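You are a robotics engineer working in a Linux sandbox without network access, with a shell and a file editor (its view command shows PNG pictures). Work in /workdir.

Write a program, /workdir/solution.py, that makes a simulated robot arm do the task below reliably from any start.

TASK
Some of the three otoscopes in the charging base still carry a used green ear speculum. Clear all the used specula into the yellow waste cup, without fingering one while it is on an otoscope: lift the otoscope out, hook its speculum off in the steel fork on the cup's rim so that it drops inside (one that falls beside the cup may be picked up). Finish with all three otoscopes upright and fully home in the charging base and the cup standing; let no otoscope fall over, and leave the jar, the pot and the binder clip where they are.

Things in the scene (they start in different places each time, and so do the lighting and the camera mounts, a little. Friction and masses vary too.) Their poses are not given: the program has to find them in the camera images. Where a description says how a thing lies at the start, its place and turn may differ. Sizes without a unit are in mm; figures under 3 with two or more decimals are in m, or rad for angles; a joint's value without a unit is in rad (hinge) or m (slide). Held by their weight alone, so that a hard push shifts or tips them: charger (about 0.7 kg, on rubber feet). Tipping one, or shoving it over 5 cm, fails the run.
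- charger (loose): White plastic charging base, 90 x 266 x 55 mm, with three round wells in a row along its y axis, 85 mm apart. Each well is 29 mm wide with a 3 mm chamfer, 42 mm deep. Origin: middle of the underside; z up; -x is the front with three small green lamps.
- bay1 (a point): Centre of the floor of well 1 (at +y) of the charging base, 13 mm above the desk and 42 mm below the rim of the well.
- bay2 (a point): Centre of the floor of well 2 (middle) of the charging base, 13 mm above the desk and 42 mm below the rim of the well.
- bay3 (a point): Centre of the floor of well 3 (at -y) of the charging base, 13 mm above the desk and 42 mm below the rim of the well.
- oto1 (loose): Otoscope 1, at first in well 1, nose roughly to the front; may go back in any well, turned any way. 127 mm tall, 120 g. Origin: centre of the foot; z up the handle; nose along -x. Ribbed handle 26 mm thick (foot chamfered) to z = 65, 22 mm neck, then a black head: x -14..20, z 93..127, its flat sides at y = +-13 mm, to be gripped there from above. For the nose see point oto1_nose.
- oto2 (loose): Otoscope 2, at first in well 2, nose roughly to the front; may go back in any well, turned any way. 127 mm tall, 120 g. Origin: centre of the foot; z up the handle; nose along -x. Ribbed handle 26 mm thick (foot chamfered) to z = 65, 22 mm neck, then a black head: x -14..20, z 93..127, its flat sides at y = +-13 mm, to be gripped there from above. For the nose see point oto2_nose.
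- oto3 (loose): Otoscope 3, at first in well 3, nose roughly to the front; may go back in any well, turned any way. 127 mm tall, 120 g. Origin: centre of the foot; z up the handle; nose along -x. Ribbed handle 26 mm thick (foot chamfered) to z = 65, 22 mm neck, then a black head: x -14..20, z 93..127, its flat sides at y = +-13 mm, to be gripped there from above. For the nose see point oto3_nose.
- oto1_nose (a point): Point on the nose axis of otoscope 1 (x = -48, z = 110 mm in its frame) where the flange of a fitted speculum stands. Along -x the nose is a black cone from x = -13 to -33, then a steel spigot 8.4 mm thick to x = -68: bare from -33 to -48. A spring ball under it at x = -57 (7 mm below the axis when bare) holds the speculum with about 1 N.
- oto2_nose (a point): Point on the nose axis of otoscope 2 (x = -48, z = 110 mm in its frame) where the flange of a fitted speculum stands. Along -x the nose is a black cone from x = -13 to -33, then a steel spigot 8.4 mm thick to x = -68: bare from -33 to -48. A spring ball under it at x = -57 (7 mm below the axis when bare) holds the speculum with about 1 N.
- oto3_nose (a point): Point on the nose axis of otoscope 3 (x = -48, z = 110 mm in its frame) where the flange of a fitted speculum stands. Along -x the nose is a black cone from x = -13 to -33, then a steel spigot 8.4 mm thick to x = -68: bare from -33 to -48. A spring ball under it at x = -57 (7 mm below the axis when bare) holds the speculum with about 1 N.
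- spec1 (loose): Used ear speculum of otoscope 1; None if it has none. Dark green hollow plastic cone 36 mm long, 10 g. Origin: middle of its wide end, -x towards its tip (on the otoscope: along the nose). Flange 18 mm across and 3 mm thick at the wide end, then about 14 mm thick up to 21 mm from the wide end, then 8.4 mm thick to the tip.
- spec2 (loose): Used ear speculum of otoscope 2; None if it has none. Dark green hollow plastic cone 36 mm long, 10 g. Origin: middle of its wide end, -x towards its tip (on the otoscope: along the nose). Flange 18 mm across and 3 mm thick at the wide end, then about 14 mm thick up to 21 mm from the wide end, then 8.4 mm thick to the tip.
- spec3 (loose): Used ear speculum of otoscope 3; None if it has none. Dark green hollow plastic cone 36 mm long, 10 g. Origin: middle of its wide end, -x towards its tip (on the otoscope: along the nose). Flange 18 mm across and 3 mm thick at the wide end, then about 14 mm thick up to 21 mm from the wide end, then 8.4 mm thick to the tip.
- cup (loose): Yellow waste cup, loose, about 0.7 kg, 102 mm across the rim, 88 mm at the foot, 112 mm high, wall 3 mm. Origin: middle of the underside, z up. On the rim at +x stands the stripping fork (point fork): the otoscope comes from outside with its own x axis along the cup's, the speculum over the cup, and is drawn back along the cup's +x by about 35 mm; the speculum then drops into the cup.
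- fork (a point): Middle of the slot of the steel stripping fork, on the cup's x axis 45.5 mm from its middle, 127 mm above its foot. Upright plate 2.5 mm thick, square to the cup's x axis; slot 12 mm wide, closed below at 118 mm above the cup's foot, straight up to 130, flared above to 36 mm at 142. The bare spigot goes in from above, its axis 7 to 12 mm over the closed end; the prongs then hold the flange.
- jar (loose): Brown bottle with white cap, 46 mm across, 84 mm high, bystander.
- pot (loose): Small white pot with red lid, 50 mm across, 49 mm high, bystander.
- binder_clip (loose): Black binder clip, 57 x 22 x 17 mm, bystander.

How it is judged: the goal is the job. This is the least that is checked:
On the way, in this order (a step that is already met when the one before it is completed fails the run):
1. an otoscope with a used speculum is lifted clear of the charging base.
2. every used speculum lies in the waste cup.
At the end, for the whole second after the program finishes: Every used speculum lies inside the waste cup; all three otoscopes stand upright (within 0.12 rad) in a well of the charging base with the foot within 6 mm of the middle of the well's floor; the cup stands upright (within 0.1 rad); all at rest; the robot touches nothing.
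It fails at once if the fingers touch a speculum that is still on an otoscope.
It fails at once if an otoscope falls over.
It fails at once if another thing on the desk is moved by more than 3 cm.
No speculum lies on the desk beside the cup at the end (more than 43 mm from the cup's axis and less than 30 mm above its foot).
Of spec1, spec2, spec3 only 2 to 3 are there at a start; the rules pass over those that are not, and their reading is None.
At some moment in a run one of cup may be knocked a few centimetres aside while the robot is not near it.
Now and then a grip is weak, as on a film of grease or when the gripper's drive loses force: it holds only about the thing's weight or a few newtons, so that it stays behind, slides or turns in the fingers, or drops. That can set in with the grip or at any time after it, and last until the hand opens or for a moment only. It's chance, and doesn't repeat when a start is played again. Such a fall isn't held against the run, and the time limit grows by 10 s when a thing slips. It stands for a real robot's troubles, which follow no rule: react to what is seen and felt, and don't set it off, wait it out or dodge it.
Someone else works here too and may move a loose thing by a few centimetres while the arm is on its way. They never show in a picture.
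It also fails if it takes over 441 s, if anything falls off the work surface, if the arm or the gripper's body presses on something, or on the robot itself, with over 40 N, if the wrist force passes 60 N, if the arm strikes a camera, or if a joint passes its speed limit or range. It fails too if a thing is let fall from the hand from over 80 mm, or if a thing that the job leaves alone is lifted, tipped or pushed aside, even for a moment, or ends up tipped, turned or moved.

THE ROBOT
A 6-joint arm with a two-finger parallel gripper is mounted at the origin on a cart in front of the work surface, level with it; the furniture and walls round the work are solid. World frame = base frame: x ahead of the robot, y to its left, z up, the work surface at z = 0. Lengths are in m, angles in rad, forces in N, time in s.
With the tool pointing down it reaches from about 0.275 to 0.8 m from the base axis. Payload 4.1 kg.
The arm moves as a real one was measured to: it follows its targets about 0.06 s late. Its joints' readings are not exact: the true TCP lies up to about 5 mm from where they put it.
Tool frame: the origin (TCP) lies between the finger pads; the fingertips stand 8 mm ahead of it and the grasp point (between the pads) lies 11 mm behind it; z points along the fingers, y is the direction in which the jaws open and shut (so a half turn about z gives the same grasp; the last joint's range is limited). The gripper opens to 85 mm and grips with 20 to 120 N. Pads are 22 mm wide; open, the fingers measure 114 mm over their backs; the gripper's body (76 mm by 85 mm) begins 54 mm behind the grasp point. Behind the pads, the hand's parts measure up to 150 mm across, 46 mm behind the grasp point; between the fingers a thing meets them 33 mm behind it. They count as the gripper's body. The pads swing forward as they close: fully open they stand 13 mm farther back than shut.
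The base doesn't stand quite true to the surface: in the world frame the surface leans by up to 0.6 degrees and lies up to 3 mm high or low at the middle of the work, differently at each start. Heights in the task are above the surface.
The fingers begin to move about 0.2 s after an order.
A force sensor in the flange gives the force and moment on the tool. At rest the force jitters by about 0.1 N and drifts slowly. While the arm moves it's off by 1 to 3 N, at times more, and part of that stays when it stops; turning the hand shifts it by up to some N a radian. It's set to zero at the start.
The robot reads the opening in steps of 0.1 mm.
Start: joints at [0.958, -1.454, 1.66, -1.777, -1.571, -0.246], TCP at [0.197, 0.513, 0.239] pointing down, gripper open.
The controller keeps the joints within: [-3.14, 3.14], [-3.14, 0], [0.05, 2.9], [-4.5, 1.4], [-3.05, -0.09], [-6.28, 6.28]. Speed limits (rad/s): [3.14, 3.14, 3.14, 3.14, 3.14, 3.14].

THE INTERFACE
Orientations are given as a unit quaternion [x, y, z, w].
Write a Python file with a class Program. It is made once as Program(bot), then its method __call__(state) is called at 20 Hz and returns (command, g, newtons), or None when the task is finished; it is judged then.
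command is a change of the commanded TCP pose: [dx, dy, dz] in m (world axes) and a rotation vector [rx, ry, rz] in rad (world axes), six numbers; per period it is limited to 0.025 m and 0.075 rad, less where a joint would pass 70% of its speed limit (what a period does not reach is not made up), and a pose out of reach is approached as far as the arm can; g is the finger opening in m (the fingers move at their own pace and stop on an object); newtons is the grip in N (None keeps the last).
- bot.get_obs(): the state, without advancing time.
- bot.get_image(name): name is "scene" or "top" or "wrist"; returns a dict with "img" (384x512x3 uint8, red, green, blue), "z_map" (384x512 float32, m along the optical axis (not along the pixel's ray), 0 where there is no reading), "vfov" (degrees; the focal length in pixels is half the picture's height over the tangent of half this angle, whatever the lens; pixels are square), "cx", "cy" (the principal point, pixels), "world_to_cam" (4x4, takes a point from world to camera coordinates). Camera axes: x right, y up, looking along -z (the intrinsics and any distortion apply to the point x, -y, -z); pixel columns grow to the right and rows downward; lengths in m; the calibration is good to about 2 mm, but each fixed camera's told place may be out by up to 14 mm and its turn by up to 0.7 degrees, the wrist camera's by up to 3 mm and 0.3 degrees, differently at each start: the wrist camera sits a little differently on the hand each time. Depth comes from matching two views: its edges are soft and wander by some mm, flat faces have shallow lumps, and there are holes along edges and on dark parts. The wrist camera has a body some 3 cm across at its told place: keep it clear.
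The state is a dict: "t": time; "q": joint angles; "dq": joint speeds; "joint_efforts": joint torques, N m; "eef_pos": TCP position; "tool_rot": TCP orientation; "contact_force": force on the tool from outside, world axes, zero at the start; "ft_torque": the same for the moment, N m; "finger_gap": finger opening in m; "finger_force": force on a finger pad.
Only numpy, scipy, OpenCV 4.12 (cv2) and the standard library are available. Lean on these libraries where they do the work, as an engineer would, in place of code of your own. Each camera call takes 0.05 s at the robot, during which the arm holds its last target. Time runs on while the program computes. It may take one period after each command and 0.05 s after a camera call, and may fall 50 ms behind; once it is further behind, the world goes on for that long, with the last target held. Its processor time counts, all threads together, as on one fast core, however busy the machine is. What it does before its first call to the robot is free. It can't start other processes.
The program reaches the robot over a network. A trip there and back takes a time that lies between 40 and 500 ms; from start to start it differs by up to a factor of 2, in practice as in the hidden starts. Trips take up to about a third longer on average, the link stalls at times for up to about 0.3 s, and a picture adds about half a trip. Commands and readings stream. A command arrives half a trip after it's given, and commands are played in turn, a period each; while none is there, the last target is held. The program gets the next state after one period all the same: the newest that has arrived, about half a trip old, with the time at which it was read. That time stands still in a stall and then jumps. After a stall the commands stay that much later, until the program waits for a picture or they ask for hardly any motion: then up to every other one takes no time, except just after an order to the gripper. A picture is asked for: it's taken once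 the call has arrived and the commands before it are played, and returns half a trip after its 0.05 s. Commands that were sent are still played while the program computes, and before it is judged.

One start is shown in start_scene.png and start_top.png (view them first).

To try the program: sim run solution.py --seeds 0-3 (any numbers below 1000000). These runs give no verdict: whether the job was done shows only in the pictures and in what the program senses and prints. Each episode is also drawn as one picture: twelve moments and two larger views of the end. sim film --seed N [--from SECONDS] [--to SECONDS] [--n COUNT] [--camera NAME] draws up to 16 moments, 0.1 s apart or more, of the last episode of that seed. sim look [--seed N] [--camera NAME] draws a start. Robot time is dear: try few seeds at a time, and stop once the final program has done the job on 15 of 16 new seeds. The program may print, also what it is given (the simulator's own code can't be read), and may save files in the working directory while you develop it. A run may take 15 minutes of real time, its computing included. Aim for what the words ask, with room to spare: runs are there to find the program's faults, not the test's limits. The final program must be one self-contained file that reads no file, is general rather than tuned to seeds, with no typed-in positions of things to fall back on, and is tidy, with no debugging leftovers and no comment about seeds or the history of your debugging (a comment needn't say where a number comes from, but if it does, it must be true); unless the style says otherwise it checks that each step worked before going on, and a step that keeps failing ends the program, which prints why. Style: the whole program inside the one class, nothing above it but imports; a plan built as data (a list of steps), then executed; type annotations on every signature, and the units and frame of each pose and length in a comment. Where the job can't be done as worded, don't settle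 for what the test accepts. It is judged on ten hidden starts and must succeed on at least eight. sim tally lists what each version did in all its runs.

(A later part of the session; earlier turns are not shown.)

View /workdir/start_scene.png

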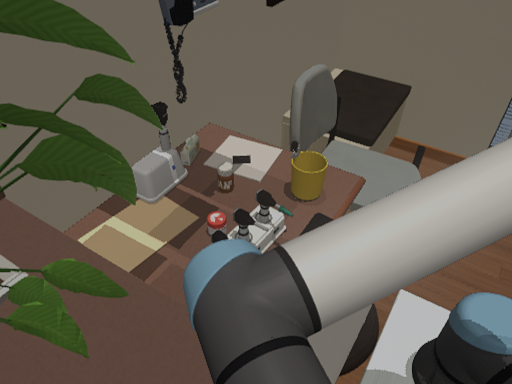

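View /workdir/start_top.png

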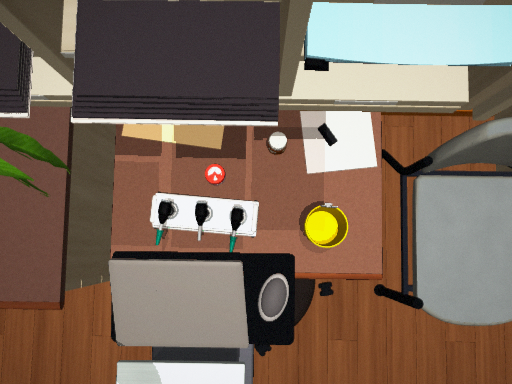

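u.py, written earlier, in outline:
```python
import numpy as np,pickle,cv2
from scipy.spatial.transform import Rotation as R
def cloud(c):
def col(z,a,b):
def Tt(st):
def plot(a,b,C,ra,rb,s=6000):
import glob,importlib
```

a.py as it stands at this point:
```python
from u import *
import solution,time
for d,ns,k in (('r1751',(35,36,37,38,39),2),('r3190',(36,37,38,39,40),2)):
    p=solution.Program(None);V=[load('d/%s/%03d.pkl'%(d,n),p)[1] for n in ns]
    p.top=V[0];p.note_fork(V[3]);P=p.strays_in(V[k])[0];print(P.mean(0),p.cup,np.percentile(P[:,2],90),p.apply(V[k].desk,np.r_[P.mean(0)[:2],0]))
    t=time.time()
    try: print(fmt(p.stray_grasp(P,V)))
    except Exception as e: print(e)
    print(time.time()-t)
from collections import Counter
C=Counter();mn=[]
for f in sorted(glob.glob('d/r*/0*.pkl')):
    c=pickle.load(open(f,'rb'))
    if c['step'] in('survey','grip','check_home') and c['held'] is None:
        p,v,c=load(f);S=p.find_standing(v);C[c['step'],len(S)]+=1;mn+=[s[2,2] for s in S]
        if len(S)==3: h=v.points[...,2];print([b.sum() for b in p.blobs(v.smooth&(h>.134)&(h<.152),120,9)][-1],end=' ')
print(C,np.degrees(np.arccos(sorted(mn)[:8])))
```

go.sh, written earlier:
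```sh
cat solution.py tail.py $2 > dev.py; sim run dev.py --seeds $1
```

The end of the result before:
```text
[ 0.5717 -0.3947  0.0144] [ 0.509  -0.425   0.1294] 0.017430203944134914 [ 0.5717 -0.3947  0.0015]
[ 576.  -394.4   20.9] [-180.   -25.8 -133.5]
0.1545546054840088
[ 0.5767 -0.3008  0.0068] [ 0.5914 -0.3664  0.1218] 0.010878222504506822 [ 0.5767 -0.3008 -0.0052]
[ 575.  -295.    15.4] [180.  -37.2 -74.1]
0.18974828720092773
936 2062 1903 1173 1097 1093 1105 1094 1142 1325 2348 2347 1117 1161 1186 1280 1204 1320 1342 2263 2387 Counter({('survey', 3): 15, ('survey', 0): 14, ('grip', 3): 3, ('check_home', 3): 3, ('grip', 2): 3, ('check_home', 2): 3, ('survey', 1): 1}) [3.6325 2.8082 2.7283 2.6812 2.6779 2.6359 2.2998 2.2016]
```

```bash
cd /workdir; rm -rf d/r*; sh go.sh 4-5 t_stray.py; sh go.sh 13-14 t_drop.py
```

```bash
cd /workdir; sed -n 1,560p solution.py; awk 'length>100{print FILENAME": "FNR}' solution.py; wc -l solution.py
```

```text
seed 4: ran (168.46 s, 2.61 s of it while the program computed)
  peaks (forces smoothed over 0.04 s; joint_speed as a share of its limit): {'wrist_N': 4.47, 'joint_speed': 0.51}
  printed:
    /workdir/d/r1751
    Done: three bare otoscopes are home and no speculum is seen outside the cup.
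seed 5: ran (177.92 s, 2.83 s of it while the program computed)
  peaks (forces smoothed over 0.04 s; joint_speed as a share of its limit): {'wrist_N': 3.99, 'joint_speed': 0.47}; upsets: ['cup knocked at 22.8 s']
  printed:
    /workdir/d/r3190
    Done: three bare otoscopes are home and no speculum is seen outside the cup.
seed 4 drawn, picture: /workdir/pics/film_25_4.png
seed 5 drawn, picture: /workdir/pics/film_25_5.png
2 run
seed 13: stopped at 63.59 s: the arm or the gripper's body pressed on something with over 40 N (gripper body/arm wrist3 on plant_4_c3) (63.59 s, 2.63 s of it while the program computed)
  peaks (forces smoothed over 0.04 s; joint_speed as a share of its limit): {'wrist_N': 41.52, 'joint_speed': 0.52}; upsets: ['cup was moved 32 mm at 7.7 s', 'cup knocked at 57.2 s']
  printed:
    /workdir/d/r1511
    ('sight_fork', np.int64(43))
    23.9 s: sight_fork failed: the otoscope has left the fingers
seed 14: stopped at 223.01 s: the arm or the gripper's body pressed on something with over 40 N (arm wrist2 on plant_4_c5) (223.01 s, 7.45 s of it while the program computed)
  peaks (forces smoothed over 0.04 s; joint_speed as a share of its limit): {'wrist_N': 10.27, 'joint_speed': 0.5}; upsets: ['cup knocked at 21.6 s']
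  printed:
    /workdir/d/r7246
    ('sight_fork', np.int64(51))
    23.2 s: reach_fork failed: the cup has moved
    24.4 s: sight_fork failed: the otoscope is not seen in the fingers
    25.0 s: reach_well failed: the otoscope has left the fingers
    57.1 s: grip_fallen failed: the grip on the otoscope is weak
    91.1 s: grip_fallen failed: the grip on the otoscope is weak
seed 13 drawn, picture: /workdir/pics/film_27_13.png
seed 14 drawn, picture: /workdir/pics/film_27_14.png
2 run
```

```text
from __future__ import annotations

from collections import Counter
from itertools import product
from types import SimpleNamespace
from typing import Any, Callable, Generator, Sequence

import cv2
import numpy as np
from scipy import ndimage
from scipy.optimize import least_squares
from scipy.spatial import cKDTree
from scipy.spatial.transform import Rotation


class Program:
    """Strips the used specula off the otoscopes in the waste cup's fork.

    Lengths are in m, angles in rad, forces in N; a pose is a 4x4 matrix. Frames:
      world  the robot's base frame.
      tool   origin at the TCP, z along the fingers, wrist camera on the +x side.
      desk   the world, levelled for one picture so that the desk top is z = 0.
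      scope  origin where an otoscope's handle and nose axes cross, x out along the nose,
             z up the handle.
      fork   origin in the middle of the slot, x towards the cup's axis, z up.
      cup    the fork frame, shifted along x to the cup's axis.
    """

    class Fault(Exception):
        """A step's check failed."""

    PERIOD = 0.05  # s
    TRIES = 5  # failures of one step in a row that end the program
    RUNS = 15  # most runs of one step

    # Otoscope, m, scope frame.
    FOOT_Z = -0.110
    HOOK_X = 0.041  # the part of the bare spigot that goes into the slot
    HEAD_GRIP_Z = -0.018  # the TCP when the head is gripped
    HANDLE_GRIP_Z = -0.051  # the TCP when a dropped otoscope is gripped by its handle
    STROKE = 0.034  # drawn back so far in the fork
    # Heights, m, desk frame.
    WELL_RIM = 0.055
    SEATED_Z = 0.123  # nose axis of an otoscope that is home
    SLOT_Z = 0.1275  # nose axis in the fork
    TRAVEL_Z = 0.265  # TCP, with a held otoscope's foot clear of the others and of the fork
    CARRY_Z = TRAVEL_Z - HEAD_GRIP_Z  # nose axis at that height
    # Cup, m from its axis.
    FORK_RADIUS = 0.0455
    # Fixed surroundings, m, world.
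    DESK_AREA = ((0.18, -0.56), (0.80, 0.20))  # least and greatest x and y that are searched
    PARK = (0.22, 0.30, 0.28)  # TCP, short of the high counter and out of the top camera's way
    CELL = 0.003  # of the height map, which covers x and y from -1 to 1
    # Gripper: openings in m, grips in N.
    OPEN = 0.052  # for the head
    MEDIUM = 0.042  # for the handle
    NARROW = 0.030  # for a speculum or the cup's rim
    GRIP = 40.0
    FIRM_GRIP = 120.0

    # ------------------------------------------------------------------ plan

    def __init__(self, bot: Any) -> None:
        self.bot = bot
        self.state: dict = {}
        self.target: np.ndarray | None = None  # commanded tool pose, world
        self.opening = 0.0  # commanded, m
        self.newtons = self.GRIP
        self.camera_shift = np.zeros(3)  # correction of the wrist camera's place, m, tool
        self.first_top: SimpleNamespace | None = None  # the first view from the top camera
        self.top: SimpleNamespace | None = None  # the latest one
        self.row: np.ndarray | None = None  # middle of the row of noses, x to the front, world
        self.cup: np.ndarray | None = None  # a point on the cup's axis, m, world
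        self.fork: np.ndarray | None = None  # fork pose, world
        self.hooked: np.ndarray | None = None  # scope pose for stripping, fork
        self.held: np.ndarray | None = None  # pose of the otoscope in the hand, tool
        self.gripped: np.ndarray | None = None  # the same when the fingers had just closed
        self.home: np.ndarray | None = None  # pose it is to be put in, world
        self.loaded = False  # whether it carries a speculum
        self.slipping = False  # whether the present grip has shown weakness
        self.commands = self.execute(self.opening_plan())

    def __call__(self, state: dict) -> tuple[np.ndarray, float, float] | None:
        self.state = state
        if self.target is None:
            self.target = self.tool_pose()
        return next(self.commands, None)

    def execute(self, plan: list[tuple]) -> Generator:
        """Run (step, *arguments) tuples. A step may return more steps, which are run next."""
        runs, failures = Counter(), Counter()
        while plan:
            step, *arguments = plan.pop(0)
            name = step.__name__
            runs[name] += 1
            if runs[name] > self.RUNS:
                print(f"Giving up: the job is not done after {self.RUNS} runs of {name}.")
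                return
            try:
                plan = ((yield from step(*arguments)) or []) + plan
                failures[name] = 0
            except self.Fault as fault:
                failures[name] += 1
                print(f"{self.state['t']:.1f} s: {name} failed: {fault}")
                if failures[name] >= self.TRIES:
                    print(f"Giving up: {name} failed {self.TRIES} times, last because {fault}.")
                    return
                plan = self.recovery_plan(step, failures[name])
        print("Done: three bare otoscopes are home and no speculum is seen outside the cup.")

    def opening_plan(self) -> list[tuple]:
        return [(self.overview,), (self.calibrate,), (self.survey,)]

    def taking_plan(self, scope: np.ndarray, well: np.ndarray | None = None) -> list[tuple]:
        """The poses (world) are as for `grip`."""
        return [(self.grip, scope, well), (self.lift,), (self.draw_out,)]

    def stripping_plan(self) -> list[tuple]:
        return [(self.sight_fork,), (self.reach_fork,), (self.hook,), (self.strip,)]

    def return_plan(self) -> list[tuple]:
        return [(self.reach_well,), (self.seat,), (self.check_home,)]

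    def recovery_plan(self, failed: Callable, count: int) -> list[tuple]:
        """The steps after a failure. They end by taking stock afresh."""
        if failed in (self.overview, self.calibrate):
            return self.opening_plan()
        if failed == self.survey:
            return [(self.overview,), (self.survey,)]
        if failed == self.turn_cup:
            return [(self.plan_turn,), (self.survey,)]
        if self.held is None:
            return [(self.survey,)]
        if self.home[2, 2] < 0.5:  # it is to be laid flat
            return [(self.lay_down,), (self.survey,)]
        if self.gripped[2, 2] > -0.8:  # it is held by the handle
            return [(self.stand_up,), (self.seat,), (self.survey,)]
        if failed == self.draw_out:
            return [(self.seat,), (self.check_home,), (self.survey,)]
        if failed == self.choose_roll:
            return self.return_plan() + [(self.plan_turn,), (self.survey,)]
        at_fork = (failed,) in self.stripping_plan()
        again = at_fork and count < 3 and self.loaded and not self.slipping
        return (self.stripping_plan() if again else []) + self.return_plan() + [(self.survey,)]

    # ------------------------------------------------------ steps: take stock

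    def overview(self) -> Generator:
        """Park the arm and find the cup and the row of otoscopes roughly in the top view."""
        yield from self.rise(self.PARK[2])
        yield from self.move(self.pose(self.PARK, self.plumb(self.target)[:3, :3]))
        self.top = yield from self.look("top")
        self.first_top = self.first_top or self.top
        self.cup = self.rough_cup(self.top)
        self.row = self.rough_row(self.top)

    def calibrate(self) -> Generator:
        """Find how far the wrist camera is from its told place by looking at the shut pads."""
        self.opening = 0.0
        view = yield from self.look_at(self.row[:3, 3])
        self.require(self.state["finger_gap"] < 0.001, "the fingers do not shut")
        x, y, z = self.seen_from(view.tool, view, view.smooth).T  # m, tool
        near = (abs(x - 0.011) < 0.008) & (abs(y) < 0.02) & (abs(z + 0.014) < 0.008)
        self.require(near.sum() > 100, "the finger pads are not seen")
        side = near & (x > np.percentile(x[near], 90) - 0.0015)
        side_x, middle_y = np.median(x[side]), np.percentile(y[side], [3, 97]).mean()
        back = (abs(x - side_x + 0.007) < 0.005) & (abs(y) < 0.006) & (abs(z + 0.03) < 0.005)
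        back_z = np.median(z[back]) if back.sum() > 20 else -0.03
        self.camera_shift += (0.011 - side_x, -middle_y, -0.03 - back_z)

    def survey(self) -> Generator:
        """Look at the cup and the base, and return the steps that remain to be done."""
        yield from self.rise(0.18)
        self.opening, self.newtons = self.OPEN, self.GRIP
        self.note_fork((yield from self.look_at(self.cup)))
        view = yield from self.look_at(self.row[:3, 3])
        scopes = self.find_standing(view)
        if len(scopes) != 3:
            wells = self.find_wells(view, self.heading(self.row))
            bays = [pose[:3, 3] for pose in scopes + wells]
            self.require(len(bays) == 3, f"{len(bays)} wells are seen in the charging base")
            return [(self.overview,), (self.plan_rescue, scopes, wells[0], view)]
        self.row[:3, 3] = np.mean(scopes, axis=0)[:3, 3] + 0.02 * self.row[:3, 0]
        used = [scope for scope in scopes if self.has_speculum(view, scope)]
        if not used:
            return [(self.overview,), (self.find_strays,)]
        for scope in scopes:
            if scope[:3, 0] @ self.row[:3, 0] < 0.75:  # its nose may be in the fingers' way
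                return self.taking_plan(scope) + self.return_plan() + [(self.survey,)]
        plan: list[tuple] = []
        for scope in used:
            plan += self.taking_plan(scope) + self.stripping_plan() + self.return_plan()
        return plan + [(self.survey,)]

    # ------------------------------------------------ steps: clear an otoscope

    def grip(self, scope: np.ndarray, well: np.ndarray | None = None) -> Generator:
        """Grip the otoscope standing near `scope`, bound for `well` or its own (poses, world)."""
        grasp = self.head_grasp()
        yield from self.travel(self.raised(self.upright(scope) @ grasp, 0.075), 0.18)
        for _ in range(3):
            view = yield from self.look()
            before, scope = scope, self.nearest(self.find_standing(view), scope, "the otoscope")
            yield from self.move(scope @ self.raised(grasp, 0.06))
            if self.distance(before, scope) < 0.006:
                break
        foot = self.apply(scope if well is None else well, np.array([0, 0, self.FOOT_Z]))  # world
        self.home = self.raised(self.pose(foot, self.row[:3, :3]), -self.FOOT_Z)
        yield from self.move(scope @ grasp, 0.06, limit=15)
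        yield from self.close_on(grasp)

    def lift(self) -> Generator:
        """Lift the otoscope a little, and set it down again unless it comes along firmly."""
        start = self.target
        try:
            yield from self.move(self.raised(start, 0.018), 0.05, limit=20)
            yield from self.look_holding()
            self.require_good_grip()
        except self.Fault:
            if self.held is not None:
                gained = (self.target @ self.held)[2, 3] - (start @ self.gripped)[2, 3]  # m
                yield from self.move(self.raised(self.target, min(0.0, 0.003 - gained)), 0.04)
            yield from self.release()
            raise

    def draw_out(self) -> Generator:
        """Raise the otoscope out of its well to carrying height."""
        yield from self.move(self.raised(self.target, 0.032), 0.06, limit=20)
        self.require_good_grip()
        yield from self.rise()
        self.require_good_grip()

    def sight_fork(self) -> Generator:
        """Carry the otoscope to where the fork is in plain view, following a cup that has moved."""
        yield from self.rise()
        lookout = self.pose((-0.02, -0.085, self.CARRY_Z - self.SLOT_Z))  # scope pose, fork
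        for _ in range(4):
            yield from self.carry(self.fork @ lookout)
            view = yield from self.look_holding()
            moved = (self.rough_cup(view) - self.cup) * (1, 1, 0)  # m, world
            if np.linalg.norm(moved) < 0.02:
                before = self.fork
                self.note_fork(view)
                if self.distance(before, self.fork) < 0.012:
                    break
            else:
                self.cup, self.fork = self.cup + moved, self.pose(moved) @ self.fork
        self.require_good_grip()
        return [(self.choose_roll, view)]

    def choose_roll(self, view: SimpleNamespace) -> Generator:
        """Roll the otoscope about its nose no more than its handle needs to pass beside the cup."""
        self.hooked = self.pose((-self.HOOK_X, 0, 0))
        heights = self.height_map([view], self.off_cup, ceiling=0.155)
        if self.stroke_fits(heights, self.fork @ self.hooked, 0.008):
            return
        yield from self.carry(self.fork @ self.pose((-0.04, 0.085, self.CARRY_Z - self.SLOT_Z)))
        other_side = yield from self.look_holding()
        heights = self.height_map([view, other_side], self.off_cup, ceiling=0.155)
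        for margin, roll in product((0.008, 0.005), sorted(np.linspace(-0.75, 0.75, 13), key=abs)):
            self.hooked = self.pose((-self.HOOK_X, 0, 0), self.turn("x", roll))
            if self.stroke_fits(heights, self.fork @ self.hooked, margin):
                return
        raise self.Fault("there is no room in front of the fork")

    def reach_fork(self) -> Generator:
        """Bring the bare spigot down to just over the slot, watching that the cup stays put."""
        yield from self.carry(self.raised(self.fork @ self.hooked, self.CARRY_Z - self.SLOT_Z))
        for height in (0.08, 0.032):  # m above the slot
            yield from self.refind_fork()
            yield from self.carry(self.raised(self.fork @ self.hooked, height), 0.1, limit=15)

    def hook(self) -> Generator:
        """Lower the bare spigot into the slot."""
        yield from self.refind_fork()
        yield from self.carry(self.raised(self.fork @ self.hooked, 0.028), 0.04, limit=10)
        yield from self.carry(self.fork @ self.hooked, 0.025, limit=8)
        yield from self.refind_fork()
        miss = self.distance(self.target @ self.held, self.fork @ self.hooked)
        self.require(miss < 0.004, "the spigot is not in the slot")

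    def strip(self) -> Generator:
        """Draw the otoscope back so that the fork pushes the speculum off."""
        drawn = self.pose(-self.STROKE * self.fork[:3, 0]) @ self.target  # tool pose, world
        yield from self.move(drawn, 0.025, limit=8)
        yield from self.look_holding()
        self.require(not self.loaded, "the speculum is still on")

    def reach_well(self) -> Generator:
        """Bring the foot just over the empty well, following the base if it has moved."""
        yield from self.rise()
        for height in (self.CARRY_Z - self.SEATED_Z, 0.08):  # m above home
            for aside in (0.012, 0.035):  # m, so that the otoscope does not hide the well
                lookout = self.home @ self.pose((-0.028, -aside, height))
                yield from self.carry(lookout, 0.3 if height > 0.1 else 0.12, limit=30)
                view = yield from self.look_holding()
                wells = self.find_wells(view, self.heading(self.home))
                if wells:
                    break
            self.home = self.nearest(wells, self.home, "the empty well")
        yield from self.carry(self.raised(self.home, 0.052), 0.1, limit=15)

    def seat(self) -> Generator:
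        """Lower the otoscope into the well, let go just short of its floor and back off."""
        yield from self.look_holding()
        yield from self.carry(self.raised(self.home, 0.048), 0.04, limit=12)
        yield from self.carry(self.raised(self.home, 0.032), 0.02, limit=12)
        yield from self.carry(self.raised(self.home, 0.014), 0.03, limit=20)
        yield from self.look_holding()
        short = (self.target @ self.held)[2, 3] - self.home[2, 3]  # m
        yield from self.move(self.raised(self.target, 0.003 - short), 0.02, limit=15)
        yield from self.release()
        yield from self.move(self.target @ self.pose((0, 0, -0.07)), 0.1)

    def check_home(self) -> Generator:
        view = yield from self.look()
        self.nearest(self.find_standing(view), self.home, "the seated otoscope", within=0.015)

    # ---------------------------------------------- steps: free a blocked fork

    def plan_turn(self) -> Generator:
        """Return the step that turns the cup the least for its fork to face free desk."""
        views = []
        for ahead in (-0.07, 0.07, 0):  # m
            views.append((yield from self.look_at(self.cup + ahead * self.row[:3, 0])))
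        self.note_fork(views[-1])
        heights = self.height_map(views, self.off_cup)
        hooked = self.pose((-self.FORK_RADIUS - self.HOOK_X, 0, 0))  # scope pose, cup
        for angle, start in product(sorted(np.arange(-3, 3.1, 0.4), key=abs), (-1.6, -0.8, -2.4)):
            bearings = start + np.linspace(0, angle, int(abs(angle) / 0.15) + 2)
            if self.stroke_fits(heights, self.cup_frame(angle) @ hooked, 0.014) and all(
                    self.hand_fits(heights, self.rim_grasp(bearing), self.NARROW, 0.008)
                    for bearing in bearings):
                return [(self.turn_cup, bearings)]
        raise self.Fault("there is no room round the cup")

    def turn_cup(self, bearings: np.ndarray) -> Generator:
        """Pinch the rim and lead it through these bearings (rad, as for `rim_grasp`)."""
        self.opening = self.NARROW
        yield from self.travel(self.raised(self.rim_grasp(bearings[0]), 0.062))
        for height in (0.032, 0):  # m above the pinch
            view = yield from self.look()
            cup = self.apply(view.desk, np.r_[self.find_cup(view), self.SLOT_Z])  # m, world
            self.require(np.linalg.norm(cup - self.cup) < 0.005, "the cup has moved")
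            yield from self.move(self.raised(self.rim_grasp(bearings[0]), height), 0.03, limit=10)
        wanted = self.cup_frame(bearings[-1] - bearings[0]) @ self.pose((-self.FORK_RADIUS, 0, 0))
        self.newtons = self.FIRM_GRIP
        yield from self.fingers(0.0)
        try:
            for bearing in bearings[1:]:
                yield from self.move(self.rim_grasp(bearing), 0.03, limit=25)
        except self.Fault:
            yield from self.release(self.NARROW)
            raise
        yield from self.release(self.NARROW)
        self.note_fork((yield from self.look_at(self.cup)))
        self.require(self.distance(wanted, self.fork) < 0.015, "the cup has not turned")

    # ----------------------------------------------- steps: pick up what fell

    def plan_rescue(self, standing: list[np.ndarray], well: np.ndarray,
                    base_view: SimpleNamespace) -> Generator:
        """Find the otoscope missing from a well (poses, world); return steps that put it there."""
        cup_view = yield from self.look_at(self.cup)
        self.note_fork(cup_view)
        scope = None
        bound_for = well if self.home is None else self.home
        for place in self.new_things()[:3] + [bound_for[:3, 3], self.cup]:
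            view = yield from self.look_at(place)
            scope = self.find_fallen(view, standing)
            if scope is not None:
                break
        self.require(scope is not None, "the missing otoscope is not found")
        loaded = self.has_speculum(view, scope)
        heights = self.height_map(
            [base_view, cup_view, view, self.top],
            lambda points: self.off_scope(self.apply(np.linalg.inv(scope), points), loaded))
        homes = self.free_homes(heights, well, loaded)
        grasps = self.free_grasps(heights, scope, (0.8, 0.7), by_head=True)
        for margin, grasp, home in product((0.015, 0.005), grasps[:4], homes):
            if self.hand_fits(heights, self.raised(home, 0.004) @ grasp, self.OPEN, margin):
                return [(self.grip_fallen, scope, grasp, home), (self.lift,), (self.stand_up,),
                        (self.seat,), (self.survey,)]
        if grasps and standing:  # the well is hemmed in: fill it from an end of the row
            end = min(standing, key=lambda other: other[1, 3] - 2 * self.distance(other, well))
            return self.taking_plan(end, well) + self.return_plan() + [(self.survey,)]
        grasps = self.free_grasps(heights, scope, (0, 0.3, -0.3), by_head=False)
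        self.require(bool(grasps), "there is no room to pick the otoscope up")
        flat = self.free_lie(heights, grasps[0])
        return [(self.grip_fallen, scope, grasps[0], flat), (self.lift,), (self.lay_down,),
                (self.survey,)]

    def grip_fallen(self, scope: np.ndarray, grasp: np.ndarray, home: np.ndarray) -> Generator:
        """Take the otoscope at `scope`, bound for `home` (world), with tool pose `grasp` (scope)."""
        self.home, self.opening, self.newtons = home, self.MEDIUM, self.FIRM_GRIP
        yield from self.travel(self.raised(scope @ grasp, 0.05))
        yield from self.move(scope @ grasp, 0.025, limit=12)
        yield from self.close_on(grasp)

    def lay_down(self) -> Generator:
        """Lay the held otoscope on open desk, where it can be gripped for standing it up."""
        yield from self.travel(self.raised(self.home, 0.04) @ np.linalg.inv(self.held))
        yield from self.look_holding()
        yield from self.carry(self.home, 0.02, limit=10)
        yield from self.release()

    def stand_up(self) -> Generator:
        """Turn the held otoscope upright and bring it over its well."""
        yield from self.travel(self.raised(self.home, 0.09) @ np.linalg.inv(self.held))
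        yield from self.look_holding()
        yield from self.carry(self.raised(self.home, 0.052), 0.04, limit=12)

    def find_strays(self) -> Generator:
        """Look all round the cup; return the steps that bin a speculum lying outside it."""
        views = []
        for side in (-0.1, 0.1):  # m, world y
            views.append((yield from self.look_at(self.cup + (0, side, 0))))
        views.append((yield from self.look_at(self.cup)))
        self.note_fork(views[-1])
        for seen in [stray for view in views + [self.top] for stray in self.strays_in(view)]:
            place = seen.mean(axis=0)  # m, world
            view = yield from self.look_at(place + 0.05 * self.unit((place - self.cup) * (1, 1, 0)))
            for points in self.strays_in(view):
                return [(self.pick_stray, self.stray_grasp(points, views + [view, self.top])),
                        (self.bin_stray,), (self.survey,)]
        self.require(views[-1].green.sum() > 100, "no speculum is seen in the cup")
        return []

    def pick_stray(self, grasp: np.ndarray) -> Generator:
        """Pick a speculum up with the tool at this pose (world)."""
        self.opening = self.NARROW
        yield from self.travel(self.raised(grasp, 0.04))
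        yield from self.move(grasp, 0.02, limit=10)
        yield from self.fingers(0.0)
        yield from self.rise()
        self.require(self.state["finger_gap"] > 0.004, "the speculum is not in the fingers")

    def bin_stray(self) -> Generator:
        """Reach into the cup, with the camera away from the fork, and let the speculum go."""
        inside = self.pose((self.FORK_RADIUS + 0.006, 0, -0.046), self.turn("x", np.pi))  # fork
        self.note_fork((yield from self.look_at(self.cup)))
        yield from self.travel(self.raised(self.fork @ inside, 0.08))
        yield from self.move(self.fork @ inside, 0.04, limit=10)
        self.require(self.state["finger_gap"] > 0.004, "the speculum has dropped")
        yield from self.fingers(0.024)
        yield from self.rise()

    # ------------------------------------------------------- looking and checks

    def require(self, condition: bool, complaint: str) -> None:
        if not condition:
            raise self.Fault(complaint)

    def nearest(self, poses: list[np.ndarray], expected: np.ndarray, what: str,
                within: float = 0.07) -> np.ndarray:
        """The pose closest to the expected one (all world), at most `within` m from it."""
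        poses = [pose for pose in poses if self.distance(pose, expected) < within]
        self.require(bool(poses), f"{what} is not seen")
        return min(poses, key=lambda pose: self.distance(pose, expected))

    def look(self, camera: str = "wrist") -> Generator:
        """Let the arm come to rest and return a view."""
        yield from self.hold(4)
        picture = self.bot.get_image(camera)
        self.state = self.bot.get_obs()
        return self.make_view(picture, camera == "wrist")

    def look_at(self, place: np.ndarray) -> Generator:
        """Return a wrist view from above a place (m, world)."""
        above = self.pose((place[0], place[1], 0.25), self.row[:3, :3])  # world
        tool = above @ self.pose((-0.015, -0.02, 0), self.turn("x", np.pi))  # world
        yield from self.travel(tool, 0.25)
        return (yield from self.look())

    def look_holding(self) -> Generator:
        """Return a wrist view, after measuring in it how the otoscope sits in the fingers."""
        view = yield from self.look()
        yield from self.feel_held()
        held = self.find_held(view)
        self.require(held is not None, "the otoscope is not seen in the fingers")
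        self.held = held
        self.gripped = held if self.gripped is None else self.gripped
        self.loaded = self.has_speculum(view, view.tool @ held)
        foot = self.pose((0, 0, self.FOOT_Z))  # scope
        if self.distance(held @ foot, self.gripped @ foot) > 0.005:
            self.slipping, self.newtons = True, self.FIRM_GRIP
        return view

    def feel_held(self) -> Generator:
        """Fail if the fingers have lost the otoscope; squeeze harder if their force has sagged."""
        if self.held is None:
            return
        if self.state["finger_gap"] < 0.015:
            yield from self.release()
            raise self.Fault("the otoscope has left the fingers")
        if self.state["finger_force"] < self.GRIP / 2:
            self.slipping, self.newtons = True, self.FIRM_GRIP

    def require_good_grip(self) -> None:
        self.require(not self.slipping, "the grip on the otoscope is weak")

    def note_fork(self, view: SimpleNamespace) -> None:
        self.fork = self.find_fork(view)
        self.cup = self.fork[:3, 3] + self.FORK_RADIUS * self.fork[:3, 0]

    def refind_fork(self) -> Generator:
        """Measure the fork and the held otoscope again, and fail if either has moved."""
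        before = self.fork
        self.note_fork((yield from self.look_holding()))
        self.require_good_grip()
        self.require(self.distance(before, self.fork) < 0.006, "the cup has moved")

    # ---------------------------------------------------------------- motion

    def hold(self, periods: int) -> Generator:
        for _ in range(periods):
            yield np.zeros(6), self.opening, self.newtons

    def fingers(self, opening: float) -> Generator:
        """Order an opening (m) and wait until the fingers have stopped."""
        self.opening = opening
        ordered = since = self.state["t"]
        first = gap = self.state["finger_gap"]
        while self.state["t"] - since < (1.5 if gap == first else 0.25):
            yield from self.hold(1)
            if abs(self.state["finger_gap"] - gap) > 0.0004:
                gap, since = self.state["finger_gap"], self.state["t"]
            self.require(self.state["t"] - ordered < 8, "the fingers do not come to rest")

    def close_on(self, grasp: np.ndarray) -> Generator:
        """Close on an otoscope, with the tool at this pose (scope), and see how it sits."""
        yield from self.fingers(0.0)
        self.held, self.gripped, self.slipping = np.linalg.inv(grasp), None, False
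        try:
            yield from self.look_holding()
            self.require_good_grip()
        except self.Fault:
            yield from self.release()
            raise

    def release(self, opening: float = OPEN) -> Generator:
        """Let go, opening the fingers so far (m)."""
        self.held = None
        self.newtons = self.GRIP
        yield from self.fingers(opening)

    def rise(self, height: float = TRAVEL_Z) -> Generator:
        """Go straight up until the TCP is at least at this height (m, world)."""
        if height > self.target[2, 3] + 0.001:
            yield from self.move(self.raised(self.target, height - self.target[2, 3]), 0.2)

    def travel(self, goal: np.ndarray, height: float = TRAVEL_Z) -> Generator:
        """Go up, across at a height (m, world) pointing down, and down to a tool pose (world)."""
        yield from self.rise(height)
        above = self.raised(goal, max(0.0, height - goal[2, 3]))
        for waypoint in (self.plumb(self.target), self.plumb(above), above):
            if not np.allclose(waypoint, self.target, atol=0.002):
                yield from self.move(waypoint)
        yield from self.move(goal, 0.12, limit=20)

solution.py: 394
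solution.py: 1017
1070 solution.py
```

```bash
cd /workdir; cat > a.py <<'E'
from u import *
from scipy.spatial import cKDTree
d=pickle.load(open('d/p0.pkl','rb'));Ps=[];Cs=[]
for n in('scene','top'):
    c=d[n];W=cloud(c);hsv=cv2.cvtColor(c['img'],cv2.COLOR_RGB2HSV);m=(hsv[...,0]>33)&(hsv[...,0]<62)&(hsv[...,1]>90)&(W[...,2]>.22)&(cv2.morphologyEx(c['z_map'],cv2.MORPH_GRADIENT,np.ones((3,3)))<.02)
    Ps.append(W[m]);Cs.append(col(W[m][:,2:],.2,.75)[:,0,::-1])
P=np.vstack(Ps);C=np.vstack(Cs);np.save('plant.npy',P)
cv2.imwrite('m.png',np.hstack([plot(P[:,1],P[:,0],C,(-.1,.5),(.3,.9001),1400),plot(P[:,1],P[:,2],C,(-.1,.5),(.2,.8001),1400)]))
for x in np.arange(.3,.9,.05):
    s=P[(P[:,0]>x)&(P[:,0]<x+.05)]
    if len(s):print(round(x,2),s[s[:,1].argmin()])
for f in glob.glob('d/r*/log.pkl'):
    L=pickle.load(open(f,'rb'));print(f,L[-1][:3],L[-1][7])
E
python3 a.py; grep -E 'stand|well' d/r1511/txt | head -3;  grep -E 'VIEW|held' d/r7246/txt | grep -v -E 'survey|overview'|tail -32
```

View /workdir/m.png

View /workdir/pics/film_27_14.png

```text
0.5 [0.5161 0.3824 0.2668]
0.55 [ 0.5984 -0.2307  0.9393]
0.6 [ 0.6002 -0.2178  0.9474]
0.65 [0.6648 0.074  0.5161]
0.7 [ 0.7135 -0.0114  0.3254]
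0.75 [0.7502 0.0309 0.3767]
d/r7246/log.pkl (219.9167, 'lay_down/travel/rise/move', array([0.5051, 0.1142, 0.1049])) [-0.0567 -1.4014  1.9668 -2.118  -1.5384 -0.3598]
d/r1751/log.pkl (166.1583, '', array([ 0.5123, -0.3955,  0.2499])) [-0.866  -1.2249  1.3464 -1.6922 -1.5709 -3.8911]
d/r1511/log.pkl (58.6333, 'lay_down/travel/move', array([ 0.506 , -0.2915,  0.2649])) [-0.7802 -1.3912  1.5226 -1.7029 -1.5152 -5.1289]
d/r3190/log.pkl (175.675, '', array([ 0.5966, -0.347 ,  0.2499])) [-0.7222 -1.1175  1.1936 -1.6469 -1.5708  2.0802]
11.2     stand [ 561.1 -125.1  121.7] [   0.1    2.  -162.5]
11.2     stand [ 577.7 -207.7  121. ] [   0.2    1.8 -170.1]
11.2     stand [548.3 -41.2 121.9] [  -0.6   -0.8 -178.1]
90.1 VIEW 21 grip_fallen gap 25.5 ff 4 lag 0.0 [-0.3  1.   0.3]
90.1     held [-53.    0.4   3.4] [-90.1   7.4  90. ] 1.0
109.5 VIEW 25 plan_rescue gap 52.0 ff 0 lag 0.1 [ 0.8  0.9 -1.1]
111.2 VIEW 26 plan_rescue gap 52.0 ff 0 lag 0.0 [0.5 0.2 0.1]
124.2 VIEW 27 grip_fallen gap 21.0 ff 118 lag 0.6 [-0.7  1.9  5.6]
124.2     held [-53.1   0.3   3.7] [-90.4   7.4  90. ] 0.97
125.6 VIEW 28 lift gap 20.9 ff 118 lag 0.2 [ 0.2  0.8 -2.2]
125.6     held [-53.1   0.3   3.9] [-90.1   7.4  90. ] 0.97
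134.2 VIEW 29 lay_down gap 20.9 ff 118 lag 0.2 [ 0.4  0.8 -1.6]
134.2     held [-53.1   0.3   4. ] [-90.1   7.4  90. ] 0.97
157.3 VIEW 33 plan_rescue gap 52.0 ff 0 lag 0.0 [ 0.4  1.2 -0.3]
161.0 VIEW 34 plan_rescue gap 52.0 ff 0 lag 0.0 [-0.1  0.1 -1.4]
165.1 VIEW 35 grip gap 52.0 ff 0 lag 0.0 [ 0.6  0.2 -0.5]
168.7 VIEW 36 grip gap 25.5 ff 43 lag 0.0 [0.1 0.2 0.3]
168.7     held [  0.4   0.5 -18.1] [-180.     0.2    0. ] 1.0
170.1 VIEW 37 lift gap 25.5 ff 43 lag 0.2 [ 0.7 -0.  -2.4]
170.1     held [  0.5   0.5 -18. ] [-180.     0.3    0. ] 0.99
173.5 VIEW 38 reach_well gap 25.5 ff 43 lag 0.2 [-0.1 -0.1 -2. ]
173.5     held [  0.4   0.6 -17.9] [-180.     0.3    0. ] 1.0
175.3 VIEW 39 reach_well gap 25.5 ff 43 lag 0.2 [ 0.6  0.6 -0.8]
175.3     held [  0.6   0.5 -17.9] [-180.     0.4    0. ] 1.0
176.8 VIEW 40 seat gap 25.5 ff 43 lag 0.2 [-0.2  1.4 -1.8]
176.8     held [  0.5   0.4 -17.9] [-180.     0.4    0. ] 0.99
180.3 VIEW 41 seat gap 25.5 ff 43 lag 0.2 [ 1.   0.3 -1.7]
180.3     held [  0.6   0.5 -17.9] [-180.     0.3    0. ] 1.0
184.3 VIEW 42 check_home gap 52.0 ff 0 lag 0.0 [ 0.3  0.8 -1.1]
199.8 VIEW 46 plan_rescue gap 52.0 ff 0 lag 0.0 [-0.1  0.9 -0.4]
203.7 VIEW 47 plan_rescue gap 52.0 ff 0 lag 0.0 [ 0.5  0.5 -0.6]
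217.4 VIEW 48 grip_fallen gap 20.9 ff 118 lag 0.6 [-2.5  0.1  8.3]
217.4     held [-52.9   0.3   3.9] [-90.1   1.7  90. ] 0.97
218.8 VIEW 49 lift gap 20.9 ff 118 lag 0.2 [-0.   0.8 -2.2]
218.8     held [-52.9   0.4   4. ] [-89.8   1.7  90. ] 0.97
```

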